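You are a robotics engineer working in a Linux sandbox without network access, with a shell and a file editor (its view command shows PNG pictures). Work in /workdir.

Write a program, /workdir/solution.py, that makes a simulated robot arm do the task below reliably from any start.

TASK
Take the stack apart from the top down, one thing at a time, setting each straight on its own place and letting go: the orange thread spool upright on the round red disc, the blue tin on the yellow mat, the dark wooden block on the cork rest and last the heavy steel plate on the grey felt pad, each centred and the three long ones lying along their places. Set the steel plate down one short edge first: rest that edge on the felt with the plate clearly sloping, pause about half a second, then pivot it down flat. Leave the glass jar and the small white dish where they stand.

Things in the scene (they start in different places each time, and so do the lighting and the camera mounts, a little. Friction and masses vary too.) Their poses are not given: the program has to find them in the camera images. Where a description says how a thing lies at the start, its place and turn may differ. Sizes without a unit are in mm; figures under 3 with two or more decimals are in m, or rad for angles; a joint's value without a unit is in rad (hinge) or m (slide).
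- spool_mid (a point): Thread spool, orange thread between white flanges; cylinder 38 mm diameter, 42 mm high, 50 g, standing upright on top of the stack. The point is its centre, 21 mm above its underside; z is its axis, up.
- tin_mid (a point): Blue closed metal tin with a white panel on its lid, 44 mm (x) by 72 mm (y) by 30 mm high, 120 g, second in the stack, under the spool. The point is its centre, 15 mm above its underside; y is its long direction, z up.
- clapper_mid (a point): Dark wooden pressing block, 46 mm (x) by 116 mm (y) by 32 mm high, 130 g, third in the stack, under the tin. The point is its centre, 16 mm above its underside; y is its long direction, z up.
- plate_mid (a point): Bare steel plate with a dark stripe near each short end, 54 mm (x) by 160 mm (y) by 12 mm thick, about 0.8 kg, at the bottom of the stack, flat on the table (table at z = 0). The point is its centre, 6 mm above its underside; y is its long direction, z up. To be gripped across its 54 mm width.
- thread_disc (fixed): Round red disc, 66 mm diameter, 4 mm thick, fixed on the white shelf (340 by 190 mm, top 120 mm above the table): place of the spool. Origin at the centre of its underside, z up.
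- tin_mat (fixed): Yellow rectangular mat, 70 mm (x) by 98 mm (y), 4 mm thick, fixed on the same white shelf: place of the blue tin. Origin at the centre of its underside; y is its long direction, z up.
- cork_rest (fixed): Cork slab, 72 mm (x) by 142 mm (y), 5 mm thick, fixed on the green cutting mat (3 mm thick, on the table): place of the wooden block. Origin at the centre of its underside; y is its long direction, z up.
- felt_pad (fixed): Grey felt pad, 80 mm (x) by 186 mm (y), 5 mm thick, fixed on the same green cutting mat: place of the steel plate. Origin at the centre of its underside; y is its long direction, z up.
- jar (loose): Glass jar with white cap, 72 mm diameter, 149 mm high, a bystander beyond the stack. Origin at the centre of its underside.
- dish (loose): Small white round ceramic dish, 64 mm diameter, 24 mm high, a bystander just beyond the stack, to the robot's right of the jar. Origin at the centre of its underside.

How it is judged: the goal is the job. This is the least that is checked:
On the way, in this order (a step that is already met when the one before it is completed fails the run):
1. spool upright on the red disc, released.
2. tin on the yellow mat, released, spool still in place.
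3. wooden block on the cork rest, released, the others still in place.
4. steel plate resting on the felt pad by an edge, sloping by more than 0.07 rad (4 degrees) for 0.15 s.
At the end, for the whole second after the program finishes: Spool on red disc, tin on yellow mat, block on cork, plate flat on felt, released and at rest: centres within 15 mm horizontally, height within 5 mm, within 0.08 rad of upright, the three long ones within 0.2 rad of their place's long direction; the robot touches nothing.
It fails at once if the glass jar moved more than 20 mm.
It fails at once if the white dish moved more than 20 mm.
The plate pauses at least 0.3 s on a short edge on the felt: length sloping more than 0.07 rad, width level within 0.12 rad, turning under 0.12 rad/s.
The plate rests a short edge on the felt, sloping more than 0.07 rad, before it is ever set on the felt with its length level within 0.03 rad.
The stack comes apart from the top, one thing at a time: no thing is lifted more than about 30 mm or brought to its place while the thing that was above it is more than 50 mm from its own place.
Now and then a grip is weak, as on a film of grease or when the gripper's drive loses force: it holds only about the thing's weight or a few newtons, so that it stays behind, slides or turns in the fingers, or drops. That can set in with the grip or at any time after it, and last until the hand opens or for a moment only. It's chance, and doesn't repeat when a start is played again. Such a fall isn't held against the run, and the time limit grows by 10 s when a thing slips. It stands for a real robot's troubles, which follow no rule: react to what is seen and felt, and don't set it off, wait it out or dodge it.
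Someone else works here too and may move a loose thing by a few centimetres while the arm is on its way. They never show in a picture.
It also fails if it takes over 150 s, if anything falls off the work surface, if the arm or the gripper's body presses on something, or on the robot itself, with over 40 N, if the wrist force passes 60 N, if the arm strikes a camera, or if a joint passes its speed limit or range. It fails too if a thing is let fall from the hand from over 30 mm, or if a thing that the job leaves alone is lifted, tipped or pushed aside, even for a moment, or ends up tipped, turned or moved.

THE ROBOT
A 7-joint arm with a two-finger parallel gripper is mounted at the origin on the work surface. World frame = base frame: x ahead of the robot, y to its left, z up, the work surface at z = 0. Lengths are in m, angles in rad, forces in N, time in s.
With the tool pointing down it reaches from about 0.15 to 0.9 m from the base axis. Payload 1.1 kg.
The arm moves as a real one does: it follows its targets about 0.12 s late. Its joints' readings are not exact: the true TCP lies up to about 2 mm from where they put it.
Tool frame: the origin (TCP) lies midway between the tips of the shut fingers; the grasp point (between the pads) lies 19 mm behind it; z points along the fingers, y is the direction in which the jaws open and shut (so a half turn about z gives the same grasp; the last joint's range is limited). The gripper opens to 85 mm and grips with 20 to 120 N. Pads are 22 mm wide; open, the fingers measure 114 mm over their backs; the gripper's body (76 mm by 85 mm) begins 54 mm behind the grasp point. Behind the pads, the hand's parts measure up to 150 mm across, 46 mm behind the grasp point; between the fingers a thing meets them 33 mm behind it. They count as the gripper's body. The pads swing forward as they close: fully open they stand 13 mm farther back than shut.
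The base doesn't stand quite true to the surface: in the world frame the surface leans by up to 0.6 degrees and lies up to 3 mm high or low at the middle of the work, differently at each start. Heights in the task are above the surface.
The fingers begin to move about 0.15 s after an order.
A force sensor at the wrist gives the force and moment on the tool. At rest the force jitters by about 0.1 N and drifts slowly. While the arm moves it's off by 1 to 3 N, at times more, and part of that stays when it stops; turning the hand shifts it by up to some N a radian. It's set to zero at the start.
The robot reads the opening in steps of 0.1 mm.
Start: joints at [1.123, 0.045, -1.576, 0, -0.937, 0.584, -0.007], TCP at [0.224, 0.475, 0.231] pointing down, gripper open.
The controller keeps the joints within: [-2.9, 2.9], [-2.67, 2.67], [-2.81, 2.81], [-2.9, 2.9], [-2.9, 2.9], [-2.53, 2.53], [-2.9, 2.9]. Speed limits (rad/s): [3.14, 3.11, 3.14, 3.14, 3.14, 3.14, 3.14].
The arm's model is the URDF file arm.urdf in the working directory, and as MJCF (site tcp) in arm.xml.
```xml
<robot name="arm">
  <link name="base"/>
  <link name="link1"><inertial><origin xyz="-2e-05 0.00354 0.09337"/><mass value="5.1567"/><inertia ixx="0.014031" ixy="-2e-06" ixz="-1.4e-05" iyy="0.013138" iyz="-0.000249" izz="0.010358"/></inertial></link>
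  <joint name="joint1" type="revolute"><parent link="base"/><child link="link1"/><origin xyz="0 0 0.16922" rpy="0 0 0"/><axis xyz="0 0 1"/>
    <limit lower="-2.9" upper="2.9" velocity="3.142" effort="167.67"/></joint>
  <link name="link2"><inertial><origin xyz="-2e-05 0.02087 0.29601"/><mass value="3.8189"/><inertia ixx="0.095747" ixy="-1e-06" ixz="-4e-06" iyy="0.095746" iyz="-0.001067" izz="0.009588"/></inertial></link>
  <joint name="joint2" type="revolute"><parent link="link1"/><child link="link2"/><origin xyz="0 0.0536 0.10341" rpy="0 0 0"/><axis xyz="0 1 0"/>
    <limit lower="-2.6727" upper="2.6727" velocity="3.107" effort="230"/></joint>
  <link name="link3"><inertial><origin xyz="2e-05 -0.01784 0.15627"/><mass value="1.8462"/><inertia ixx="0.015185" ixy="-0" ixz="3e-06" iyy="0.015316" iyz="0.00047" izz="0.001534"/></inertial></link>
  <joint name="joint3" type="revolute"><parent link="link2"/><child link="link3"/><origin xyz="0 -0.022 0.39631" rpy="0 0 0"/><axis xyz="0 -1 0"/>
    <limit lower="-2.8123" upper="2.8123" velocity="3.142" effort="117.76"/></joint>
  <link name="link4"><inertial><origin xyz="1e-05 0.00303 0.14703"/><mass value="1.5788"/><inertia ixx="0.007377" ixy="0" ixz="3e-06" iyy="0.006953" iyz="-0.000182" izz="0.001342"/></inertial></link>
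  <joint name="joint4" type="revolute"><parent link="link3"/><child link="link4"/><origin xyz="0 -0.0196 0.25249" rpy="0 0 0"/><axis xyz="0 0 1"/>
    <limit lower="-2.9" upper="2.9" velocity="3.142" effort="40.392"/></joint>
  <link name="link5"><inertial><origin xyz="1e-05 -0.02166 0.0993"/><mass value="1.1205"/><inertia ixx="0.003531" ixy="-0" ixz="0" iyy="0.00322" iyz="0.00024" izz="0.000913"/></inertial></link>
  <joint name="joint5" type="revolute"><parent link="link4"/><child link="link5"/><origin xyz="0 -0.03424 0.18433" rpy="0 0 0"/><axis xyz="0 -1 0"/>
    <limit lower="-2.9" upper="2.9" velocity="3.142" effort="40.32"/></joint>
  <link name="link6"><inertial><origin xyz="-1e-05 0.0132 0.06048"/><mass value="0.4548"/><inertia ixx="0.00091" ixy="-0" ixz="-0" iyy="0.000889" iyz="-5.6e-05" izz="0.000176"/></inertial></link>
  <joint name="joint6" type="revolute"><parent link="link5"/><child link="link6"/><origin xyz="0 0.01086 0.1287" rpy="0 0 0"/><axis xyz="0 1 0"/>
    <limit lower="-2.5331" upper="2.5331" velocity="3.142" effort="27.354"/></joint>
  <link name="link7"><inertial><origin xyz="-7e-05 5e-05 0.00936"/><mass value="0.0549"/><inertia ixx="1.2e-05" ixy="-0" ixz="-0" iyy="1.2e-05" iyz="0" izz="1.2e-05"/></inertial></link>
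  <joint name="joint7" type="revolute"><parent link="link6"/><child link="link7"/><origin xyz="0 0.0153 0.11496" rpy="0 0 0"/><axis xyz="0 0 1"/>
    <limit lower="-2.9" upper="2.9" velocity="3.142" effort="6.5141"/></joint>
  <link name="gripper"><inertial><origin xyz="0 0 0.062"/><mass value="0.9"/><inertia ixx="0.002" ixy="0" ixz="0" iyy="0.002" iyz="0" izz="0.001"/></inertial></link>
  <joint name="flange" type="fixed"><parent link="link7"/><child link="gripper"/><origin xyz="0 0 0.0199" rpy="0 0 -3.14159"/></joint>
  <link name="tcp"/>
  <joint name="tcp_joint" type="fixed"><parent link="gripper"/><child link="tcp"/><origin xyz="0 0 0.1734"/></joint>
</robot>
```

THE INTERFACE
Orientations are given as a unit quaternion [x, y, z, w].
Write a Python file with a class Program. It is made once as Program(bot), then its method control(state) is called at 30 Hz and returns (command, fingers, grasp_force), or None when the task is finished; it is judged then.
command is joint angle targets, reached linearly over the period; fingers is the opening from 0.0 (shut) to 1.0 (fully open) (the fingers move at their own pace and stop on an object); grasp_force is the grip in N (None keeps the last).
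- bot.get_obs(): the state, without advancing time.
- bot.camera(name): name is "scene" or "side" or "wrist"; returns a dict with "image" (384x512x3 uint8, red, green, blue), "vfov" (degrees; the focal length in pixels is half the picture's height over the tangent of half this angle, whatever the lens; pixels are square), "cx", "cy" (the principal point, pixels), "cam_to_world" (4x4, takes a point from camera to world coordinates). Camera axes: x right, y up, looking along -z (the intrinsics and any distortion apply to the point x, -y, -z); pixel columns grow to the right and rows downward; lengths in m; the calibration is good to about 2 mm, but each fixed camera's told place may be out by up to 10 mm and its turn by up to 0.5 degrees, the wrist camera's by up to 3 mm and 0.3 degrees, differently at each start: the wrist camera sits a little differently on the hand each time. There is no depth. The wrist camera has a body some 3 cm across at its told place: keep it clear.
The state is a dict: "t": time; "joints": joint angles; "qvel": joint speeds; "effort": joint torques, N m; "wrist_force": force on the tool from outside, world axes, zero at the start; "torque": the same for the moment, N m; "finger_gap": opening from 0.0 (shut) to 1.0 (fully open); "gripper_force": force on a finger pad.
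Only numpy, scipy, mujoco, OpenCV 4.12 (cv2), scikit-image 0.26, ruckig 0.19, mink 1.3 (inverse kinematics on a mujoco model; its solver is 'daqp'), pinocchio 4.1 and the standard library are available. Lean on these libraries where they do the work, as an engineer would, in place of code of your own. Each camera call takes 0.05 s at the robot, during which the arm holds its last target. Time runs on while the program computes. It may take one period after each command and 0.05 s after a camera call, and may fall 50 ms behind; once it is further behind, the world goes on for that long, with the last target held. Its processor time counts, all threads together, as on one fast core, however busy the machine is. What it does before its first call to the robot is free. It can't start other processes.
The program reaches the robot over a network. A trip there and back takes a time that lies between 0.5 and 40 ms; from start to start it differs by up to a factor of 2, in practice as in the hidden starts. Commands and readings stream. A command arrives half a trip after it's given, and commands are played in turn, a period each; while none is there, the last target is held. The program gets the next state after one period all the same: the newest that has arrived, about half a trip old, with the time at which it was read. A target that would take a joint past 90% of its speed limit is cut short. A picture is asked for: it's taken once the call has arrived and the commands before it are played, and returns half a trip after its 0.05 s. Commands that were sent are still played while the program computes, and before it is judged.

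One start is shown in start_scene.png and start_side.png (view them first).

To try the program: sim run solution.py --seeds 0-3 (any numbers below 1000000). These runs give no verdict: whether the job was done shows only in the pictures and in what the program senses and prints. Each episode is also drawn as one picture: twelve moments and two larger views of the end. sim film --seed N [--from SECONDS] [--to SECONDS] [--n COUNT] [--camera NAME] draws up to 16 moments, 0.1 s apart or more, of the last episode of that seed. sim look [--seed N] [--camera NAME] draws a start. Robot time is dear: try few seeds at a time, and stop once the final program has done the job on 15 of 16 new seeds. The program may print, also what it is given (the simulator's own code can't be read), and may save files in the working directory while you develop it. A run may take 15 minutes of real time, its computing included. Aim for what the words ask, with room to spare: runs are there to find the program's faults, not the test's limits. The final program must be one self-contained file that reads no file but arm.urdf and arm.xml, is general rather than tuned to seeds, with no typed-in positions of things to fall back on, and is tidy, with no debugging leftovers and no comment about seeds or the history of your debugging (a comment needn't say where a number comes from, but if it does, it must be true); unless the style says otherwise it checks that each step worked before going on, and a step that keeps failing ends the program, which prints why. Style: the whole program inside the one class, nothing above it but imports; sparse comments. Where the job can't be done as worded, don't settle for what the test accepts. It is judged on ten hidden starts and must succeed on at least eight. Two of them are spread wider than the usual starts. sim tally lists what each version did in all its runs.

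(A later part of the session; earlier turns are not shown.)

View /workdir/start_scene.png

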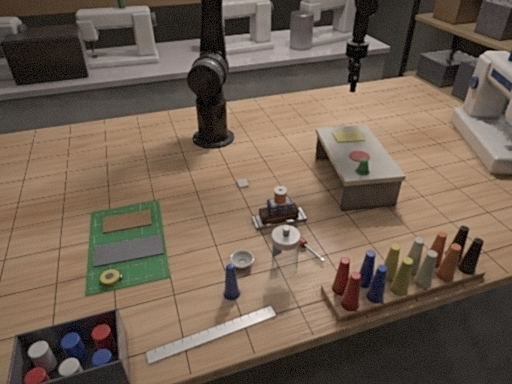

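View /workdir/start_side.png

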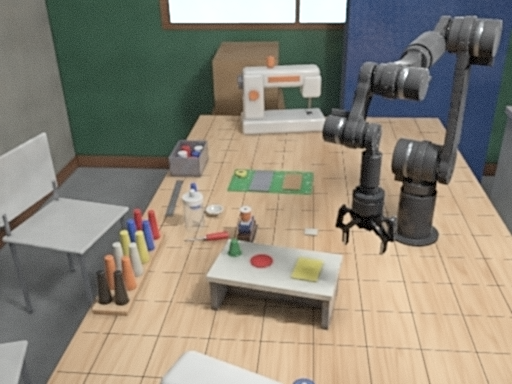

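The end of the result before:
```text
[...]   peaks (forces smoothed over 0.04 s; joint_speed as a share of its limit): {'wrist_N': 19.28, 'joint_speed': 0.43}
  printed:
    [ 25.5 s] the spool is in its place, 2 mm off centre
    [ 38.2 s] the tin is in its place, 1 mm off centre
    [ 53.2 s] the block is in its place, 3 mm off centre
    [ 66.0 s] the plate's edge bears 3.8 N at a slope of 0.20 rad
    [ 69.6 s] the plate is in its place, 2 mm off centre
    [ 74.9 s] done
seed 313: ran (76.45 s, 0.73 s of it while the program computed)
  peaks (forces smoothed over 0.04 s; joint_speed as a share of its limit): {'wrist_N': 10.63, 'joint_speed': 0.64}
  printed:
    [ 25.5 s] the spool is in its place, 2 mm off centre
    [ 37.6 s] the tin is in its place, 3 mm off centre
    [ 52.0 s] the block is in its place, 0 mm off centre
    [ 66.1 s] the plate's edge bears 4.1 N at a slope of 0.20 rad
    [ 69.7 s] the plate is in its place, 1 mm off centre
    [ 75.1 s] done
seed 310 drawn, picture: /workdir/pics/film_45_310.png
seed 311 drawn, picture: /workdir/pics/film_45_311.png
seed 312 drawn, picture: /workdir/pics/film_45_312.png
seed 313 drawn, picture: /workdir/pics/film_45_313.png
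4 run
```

```bash
cd /workdir && cat > ends.py <<'E'
import cv2,numpy as np,sys,glob,os
ims=[cv2.imread(max(glob.glob(f'/workdir/pics/film_*_{s}.png'),key=os.path.getmtime))[675:] for s in sys.argv[2:]]
cv2.imwrite(sys.argv[1],np.vstack([np.hstack(ims[:2]),np.hstack(ims[2:])]))
E
python ends.py m1.png 310 311 312 313; sim run solution.py --seeds 314-317; python ends.py m2.png 314 315 316 317
```

View /workdir/m1.png

View /workdir/m2.png

```text
seed 314: ran (76.38 s, 0.68 s of it while the program computed)
  peaks (forces smoothed over 0.04 s; joint_speed as a share of its limit): {'wrist_N': 12.23, 'joint_speed': 0.43}
  printed:
    [ 25.3 s] the spool is in its place, 2 mm off centre
    [ 37.5 s] the tin is in its place, 3 mm off centre
    [ 52.5 s] the block is in its place, 1 mm off centre
    [ 66.0 s] the plate's edge bears 5.2 N at a slope of 0.20 rad
    [ 69.6 s] the plate is in its place, 1 mm off centre
    [ 75.0 s] done
seed 315: ran (76.1 s, 0.73 s of it while the program computed)
  peaks (forces smoothed over 0.04 s; joint_speed as a share of its limit): {'wrist_N': 19.03, 'joint_speed': 0.52}
  printed:
    [ 25.4 s] the spool is in its place, 1 mm off centre
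    [ 37.2 s] the tin is in its place, 1 mm off centre
    [ 52.5 s] the block is in its place, 1 mm off centre
    [ 65.7 s] the plate's edge bears 3.8 N at a slope of 0.20 rad
    [ 69.3 s] the plate is in its place, 1 mm off centre
    [ 74.7 s] done
seed 316: ran (75.31 s, 0.72 s of it while the program computed)
  peaks (forces smoothed over 0.04 s; joint_speed as a share of its limit): {'wrist_N': 18.64, 'joint_speed': 0.48}
  printed:
    [ 24.9 s] the spool is in its place, 2 mm off centre
    [ 35.9 s] the tin is in its place, 0 mm off centre
    [ 50.9 s] the block is in its place, 3 mm off centre
    [ 65.0 s] the plate's edge bears 4.2 N at a slope of 0.20 rad
    [ 68.6 s] the plate is in its place, 1 mm off centre
    [ 74.0 s] done
seed 317: ran (77.36 s, 0.68 s of it while the program computed)
  peaks (forces smoothed over 0.04 s; joint_speed as a share of its limit): {'wrist_N': 13.5, 'joint_speed': 0.57}
  printed:
    [ 25.1 s] the spool is in its place, 0 mm off centre
    [ 37.9 s] the tin is in its place, 2 mm off centre
    [ 52.6 s] the block is in its place, 1 mm off centre
    [ 66.9 s] the plate's edge bears 3.9 N at a slope of 0.20 rad
    [ 70.5 s] the plate is in its place, 1 mm off centre
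    [ 76.0 s] done
seed 314 drawn, picture: /workdir/pics/film_49_314.png
seed 315 drawn, picture: /workdir/pics/film_49_315.png
seed 316 drawn, picture: /workdir/pics/film_49_316.png
seed 317 drawn, picture: /workdir/pics/film_49_317.png
4 run
```

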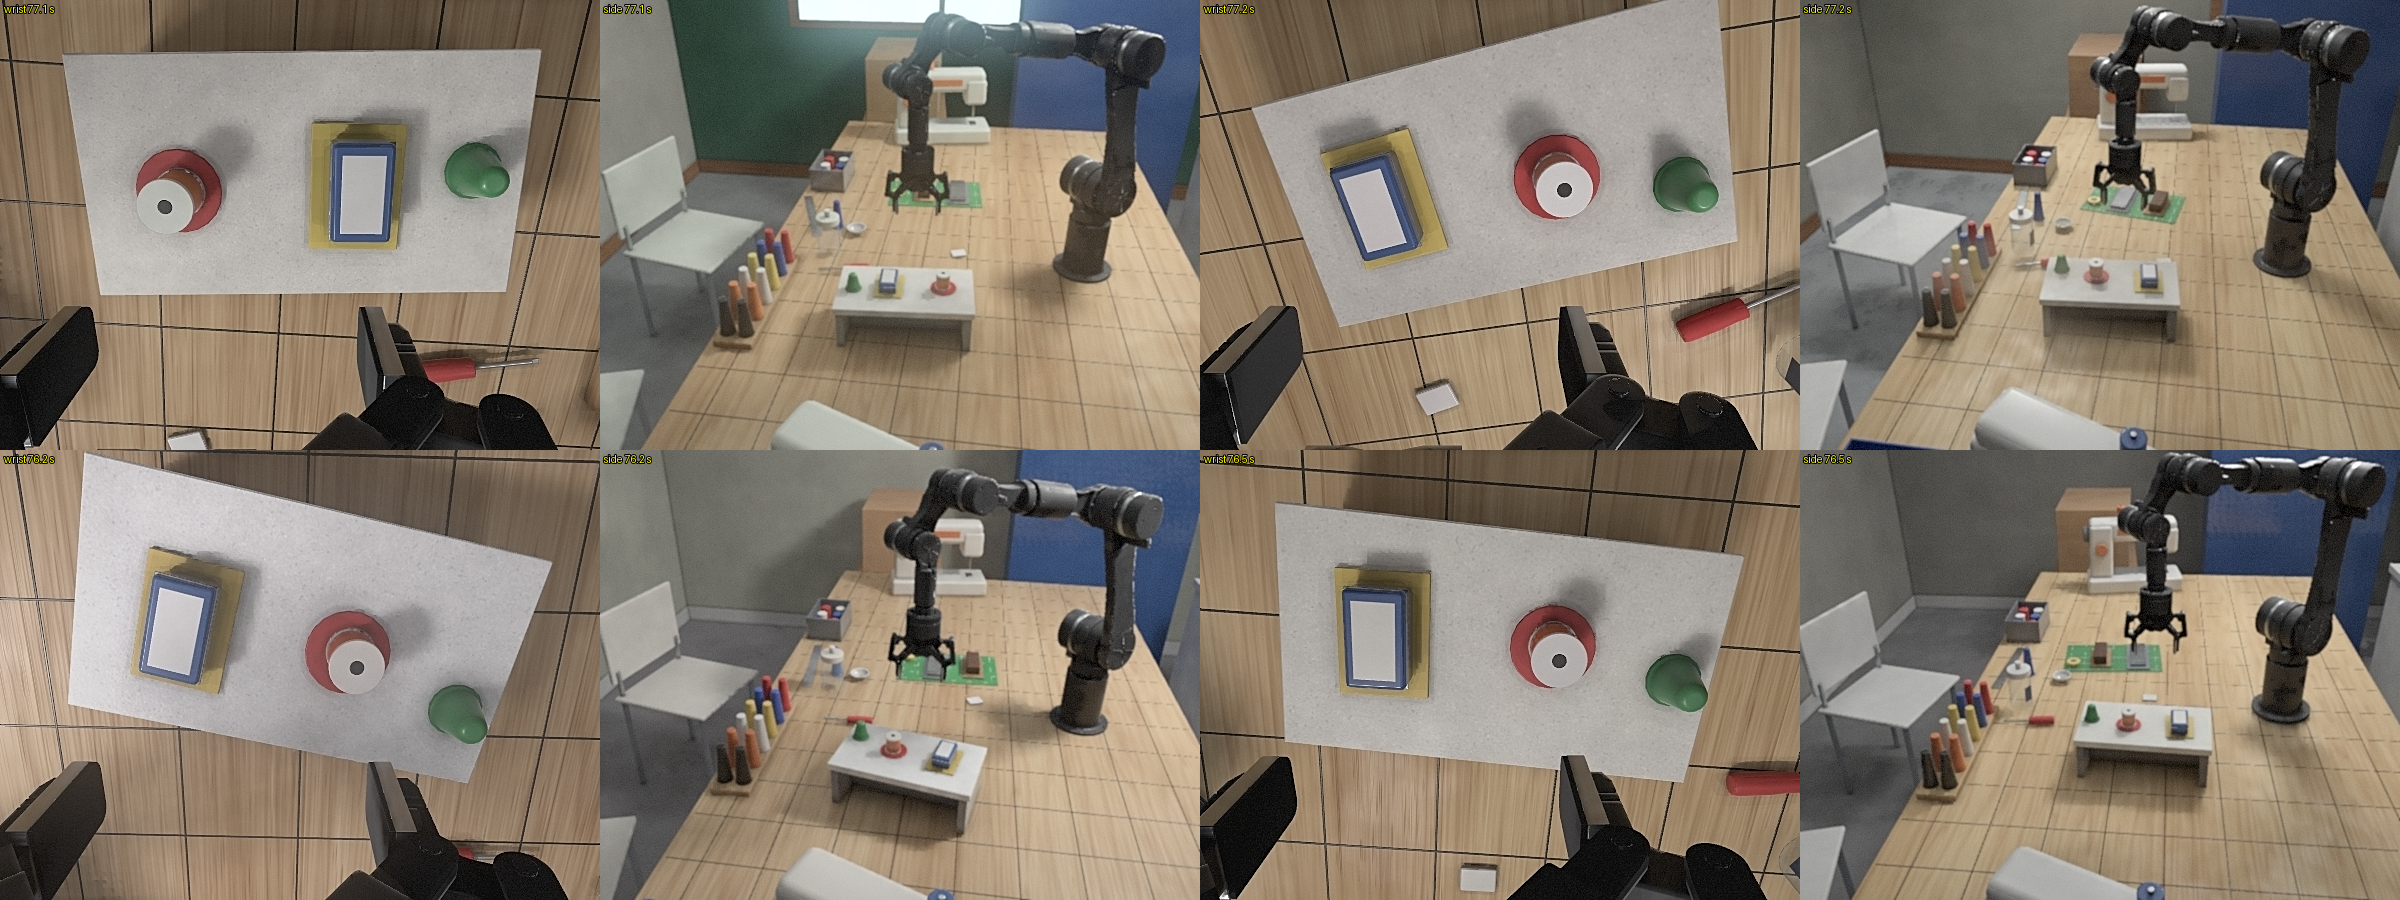

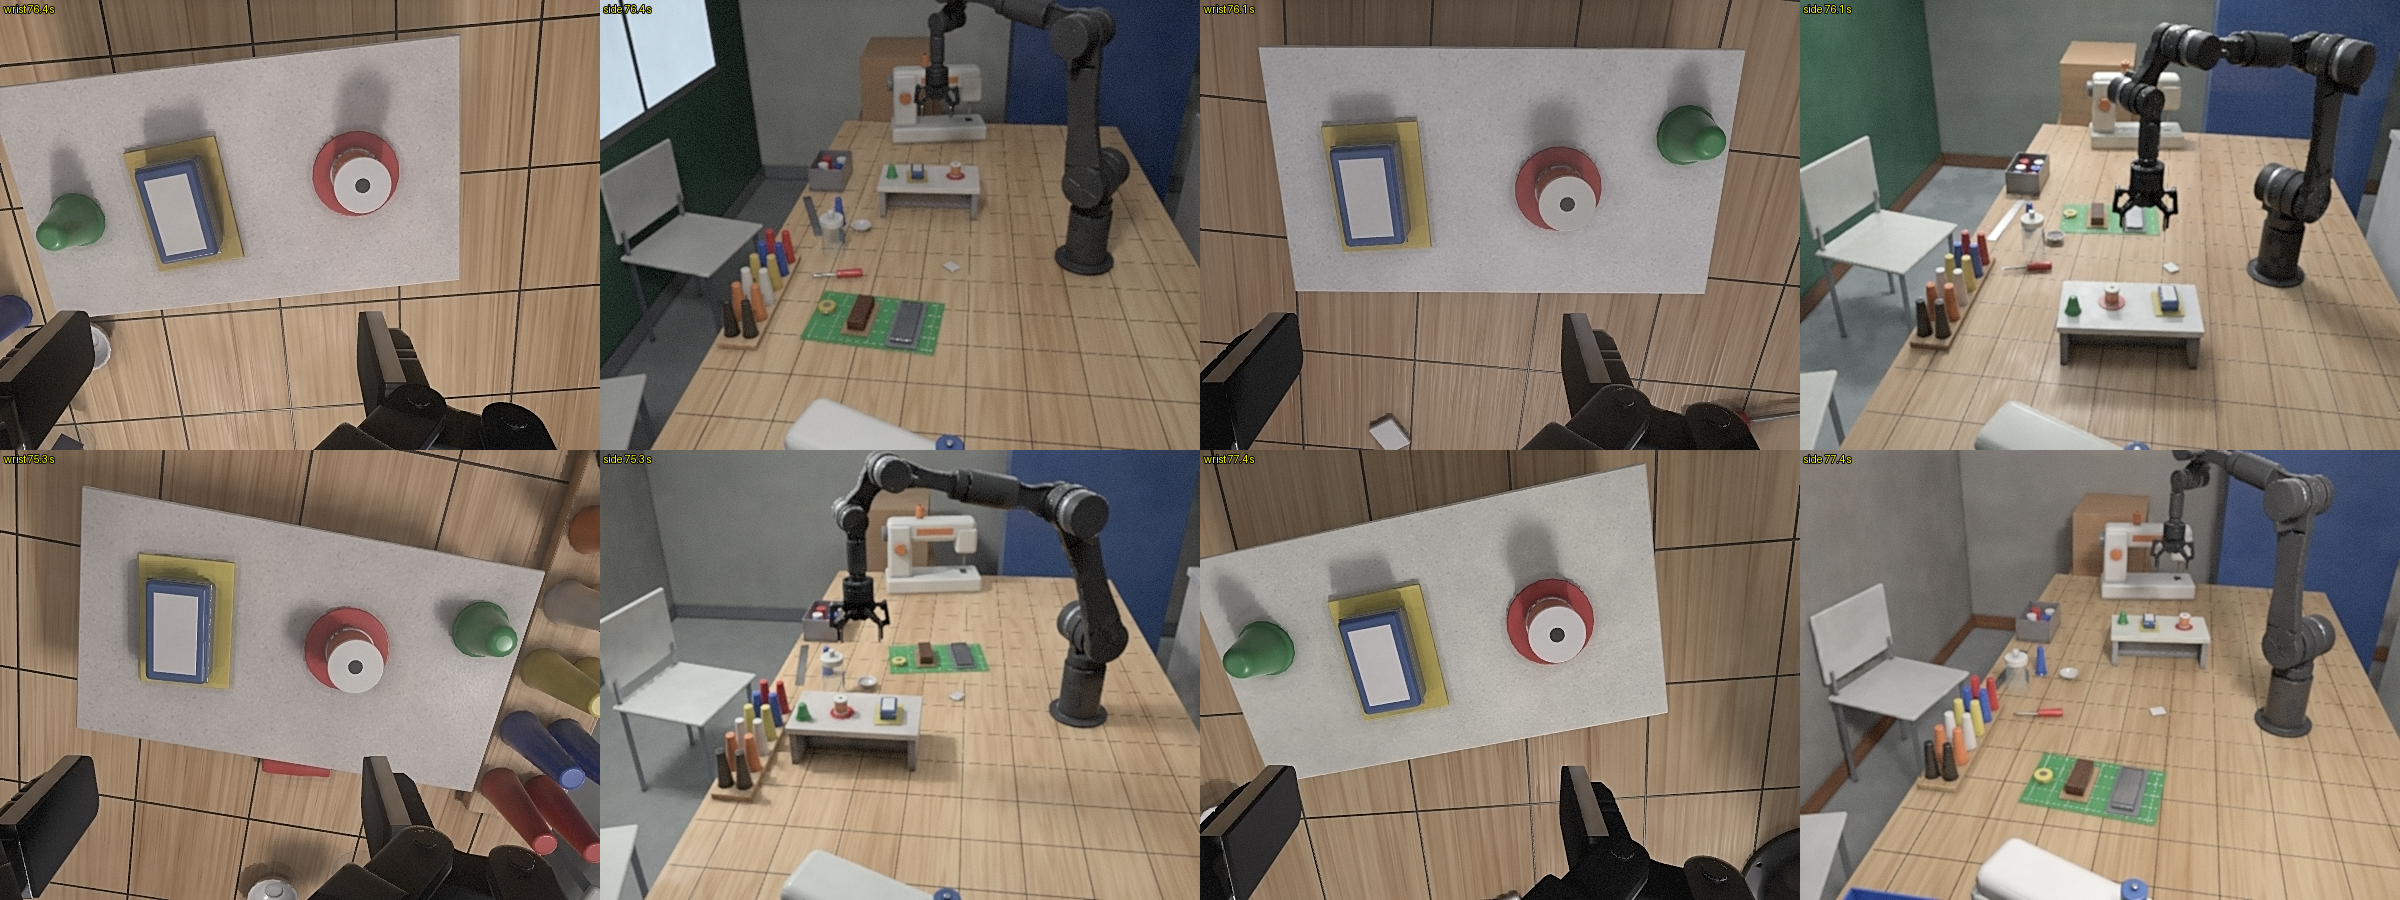

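```bash
cd /workdir && sim run solution.py --seeds 318-321; python ends.py m1.png 318 319 320 321
```

View /workdir/m1.png

```text
seed 318: ran (74.2 s, 0.73 s of it while the program computed)
  peaks (forces smoothed over 0.04 s; joint_speed as a share of its limit): {'wrist_N': 13.22, 'joint_speed': 0.62}
  printed:
    [ 25.0 s] the spool is in its place, 1 mm off centre
    [ 36.6 s] the tin is in its place, 2 mm off centre
    [ 50.2 s] the block is in its place, 1 mm off centre
    [ 63.8 s] the plate's edge bears 4.0 N at a slope of 0.20 rad
    [ 67.4 s] the plate is in its place, 1 mm off centre
    [ 72.8 s] done
seed 319: ran (88.13 s, 1.07 s of it while the program computed)
  peaks (forces smoothed over 0.04 s; joint_speed as a share of its limit): {'wrist_N': 25.03, 'joint_speed': 0.65}
  printed:
    [ 26.1 s] the spool is in its place, 1 mm off centre
    [ 38.9 s] the tin is in its place, 2 mm off centre
    [ 60.4 s] the block is in its place, 5 mm off centre
    [ 77.7 s] the plate's edge bears 3.7 N at a slope of 0.20 rad
    [ 81.3 s] the plate is in its place, 1 mm off centre
    [ 86.8 s] done
seed 320: ran (75.08 s, 0.74 s of it while the program computed)
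  peaks (forces smoothed over 0.04 s; joint_speed as a share of its limit): {'wrist_N': 12.97, 'joint_speed': 0.55}
  printed:
    [ 24.5 s] the spool is in its place, 1 mm off centre
    [ 35.8 s] the tin is in its place, 2 mm off centre
    [ 50.8 s] the block is in its place, 1 mm off centre
    [ 64.8 s] the plate's edge bears 4.7 N at a slope of 0.20 rad
    [ 68.4 s] the plate is in its place, 0 mm off centre
    [ 73.7 s] done
seed 321: ran (137.26 s, 1.06 s of it while the program computed)
  peaks (forces smoothed over 0.04 s; joint_speed as a share of its limit): {'wrist_N': 10.03, 'joint_speed': 0.57}
  printed:
    [ 23.8 s] the spool is in its place, 3 mm off centre
    [ 28.9 s] the tin has moved
    [ 31.9 s] the tin has moved
    [ 35.0 s] the tin has moved
    [ 38.0 s] the tin has moved
    [ 38.0 s] tin: it keeps moving
    [ 42.7 s] the tin has moved
    [ 45.7 s] the tin has moved
    [ 48.7 s] the tin has moved
    [ 51.7 s] the tin has moved
    [ 51.7 s] tin: it keeps moving
    [ 56.5 s] the tin has moved
    [ 59.5 s] the tin has moved
    [ 62.4 s] the tin has moved
    [ 65.4 s] the tin has moved
    [ 65.4 s] tin: it keeps moving
    [ 70.2 s] the tin has moved
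    [ 73.1 s] the tin has moved
    [ 76.2 s] the tin has moved
    [ 79.2 s] the tin has moved
    [ 79.2 s] tin: it keeps moving
    [ 83.9 s] the tin has moved
    [ 86.9 s] the tin has moved
    [ 89.9 s] the tin has moved
    [ 92.9 s] the tin has moved
    [ 92.9 s] tin: it keeps moving
    [ 97.6 s] the tin has moved
    [100.7 s] the tin has moved
    [103.7 s] the tin has moved
    [106.6 s] the tin has moved
    [106.6 s] tin: it keeps moving
    [111.4 s] the tin has moved
    [114.4 s] the tin has moved
    [117.3 s] the tin has moved
    [120.3 s] the tin has moved
    [120.3 s] tin: it keeps moving
    [125.1 s] the tin has moved
    [128.1 s] the tin has moved
    [131.1 s] the tin has moved
    [134.1 s] the tin has moved
    [134.1 s] tin: it keeps moving
    [135.9 s] giving up: the tin isn't in its place after 8 attempts
seed 318 drawn, picture: /workdir/pics/film_53_318.png
seed 319 drawn, picture: /workdir/pics/film_53_319.png
seed 320 drawn, picture: /workdir/pics/film_53_320.png
seed 321 drawn, picture: /workdir/pics/film_53_321.png
4 run
```

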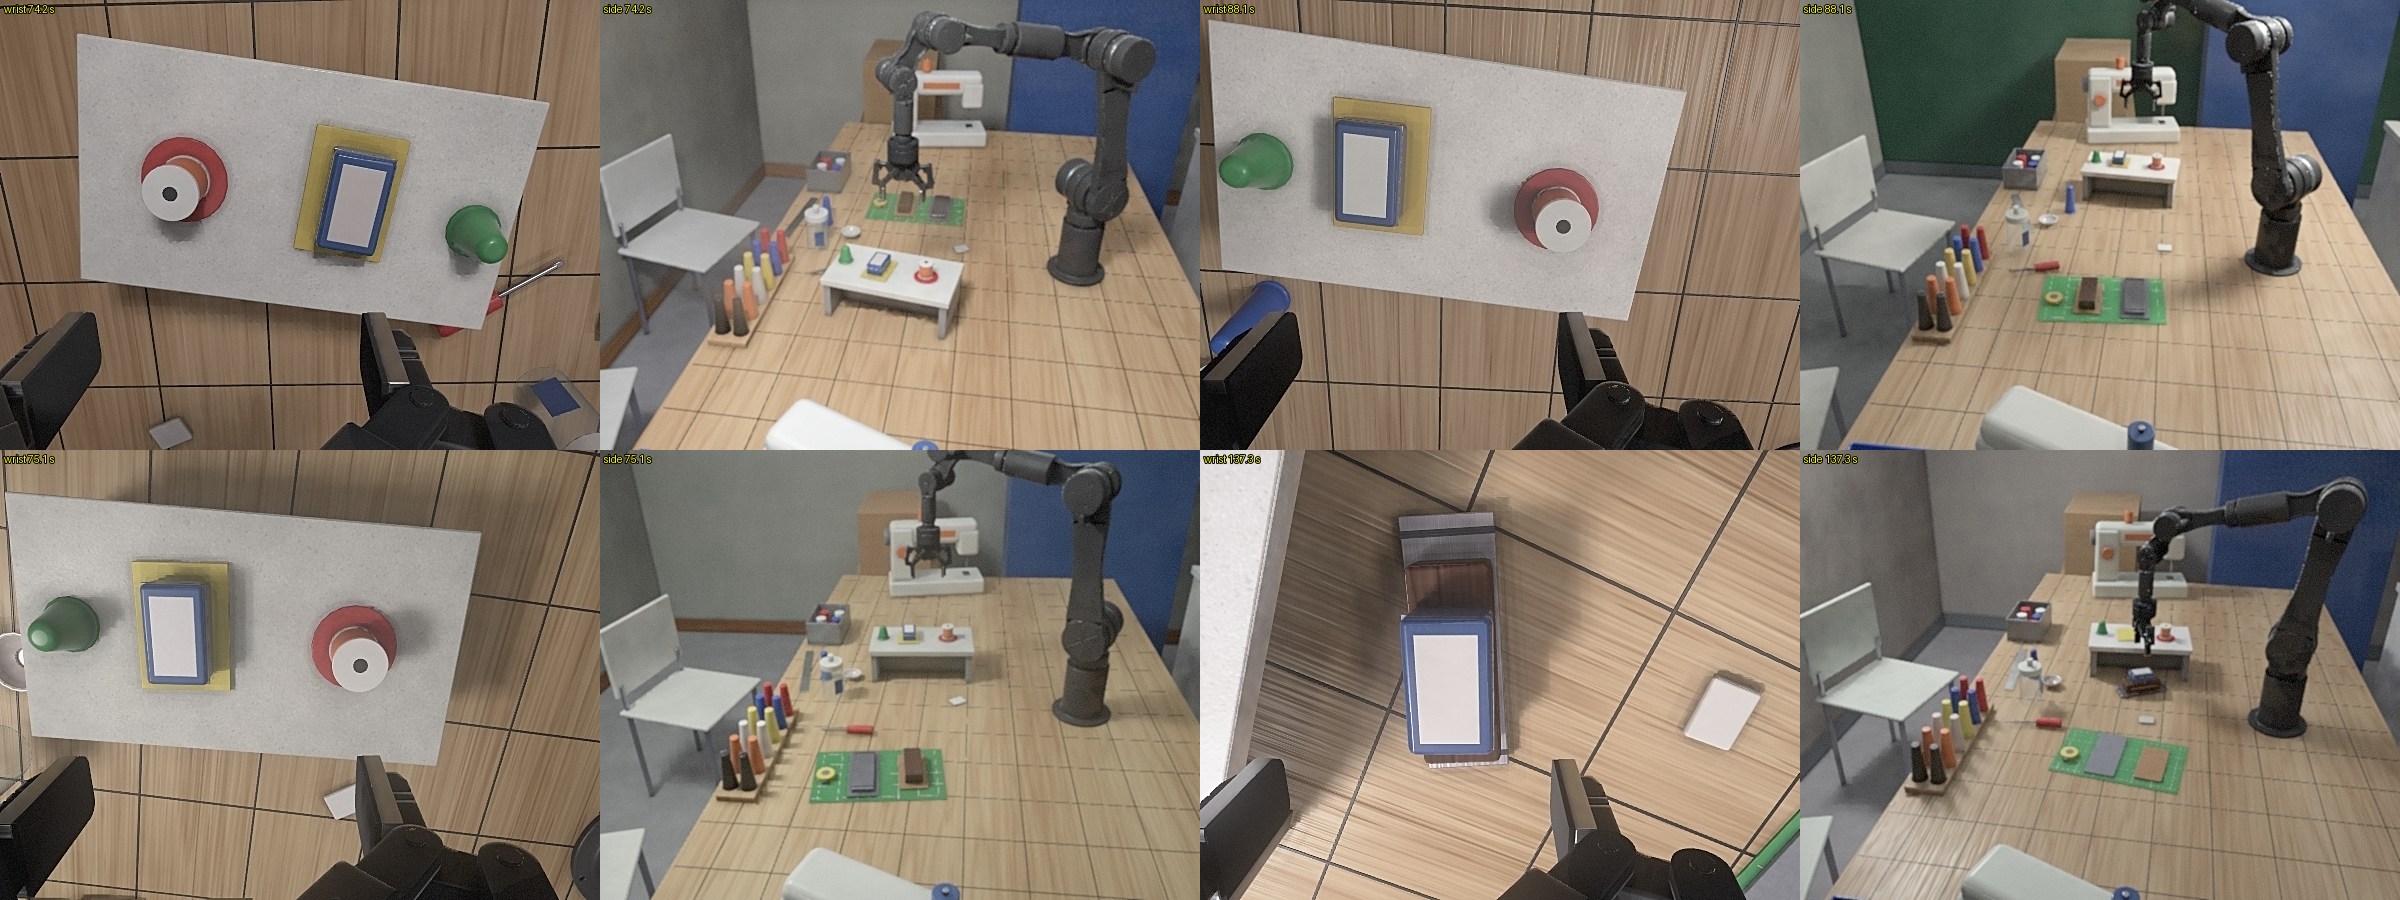

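```bash
cd /workdir && sim film --seed 321 --from 26 --to 38.5 --n 12 --camera wrist; sim film --seed 319 --from 42 --to 72 --n 16 --camera wrist
```

```text
picture: /workdir/pics/part_3_321.png
picture: /workdir/pics/part_4_319.png
```

View /workdir/pics/part_3_321.png

View /workdir/pics/part_4_319.png

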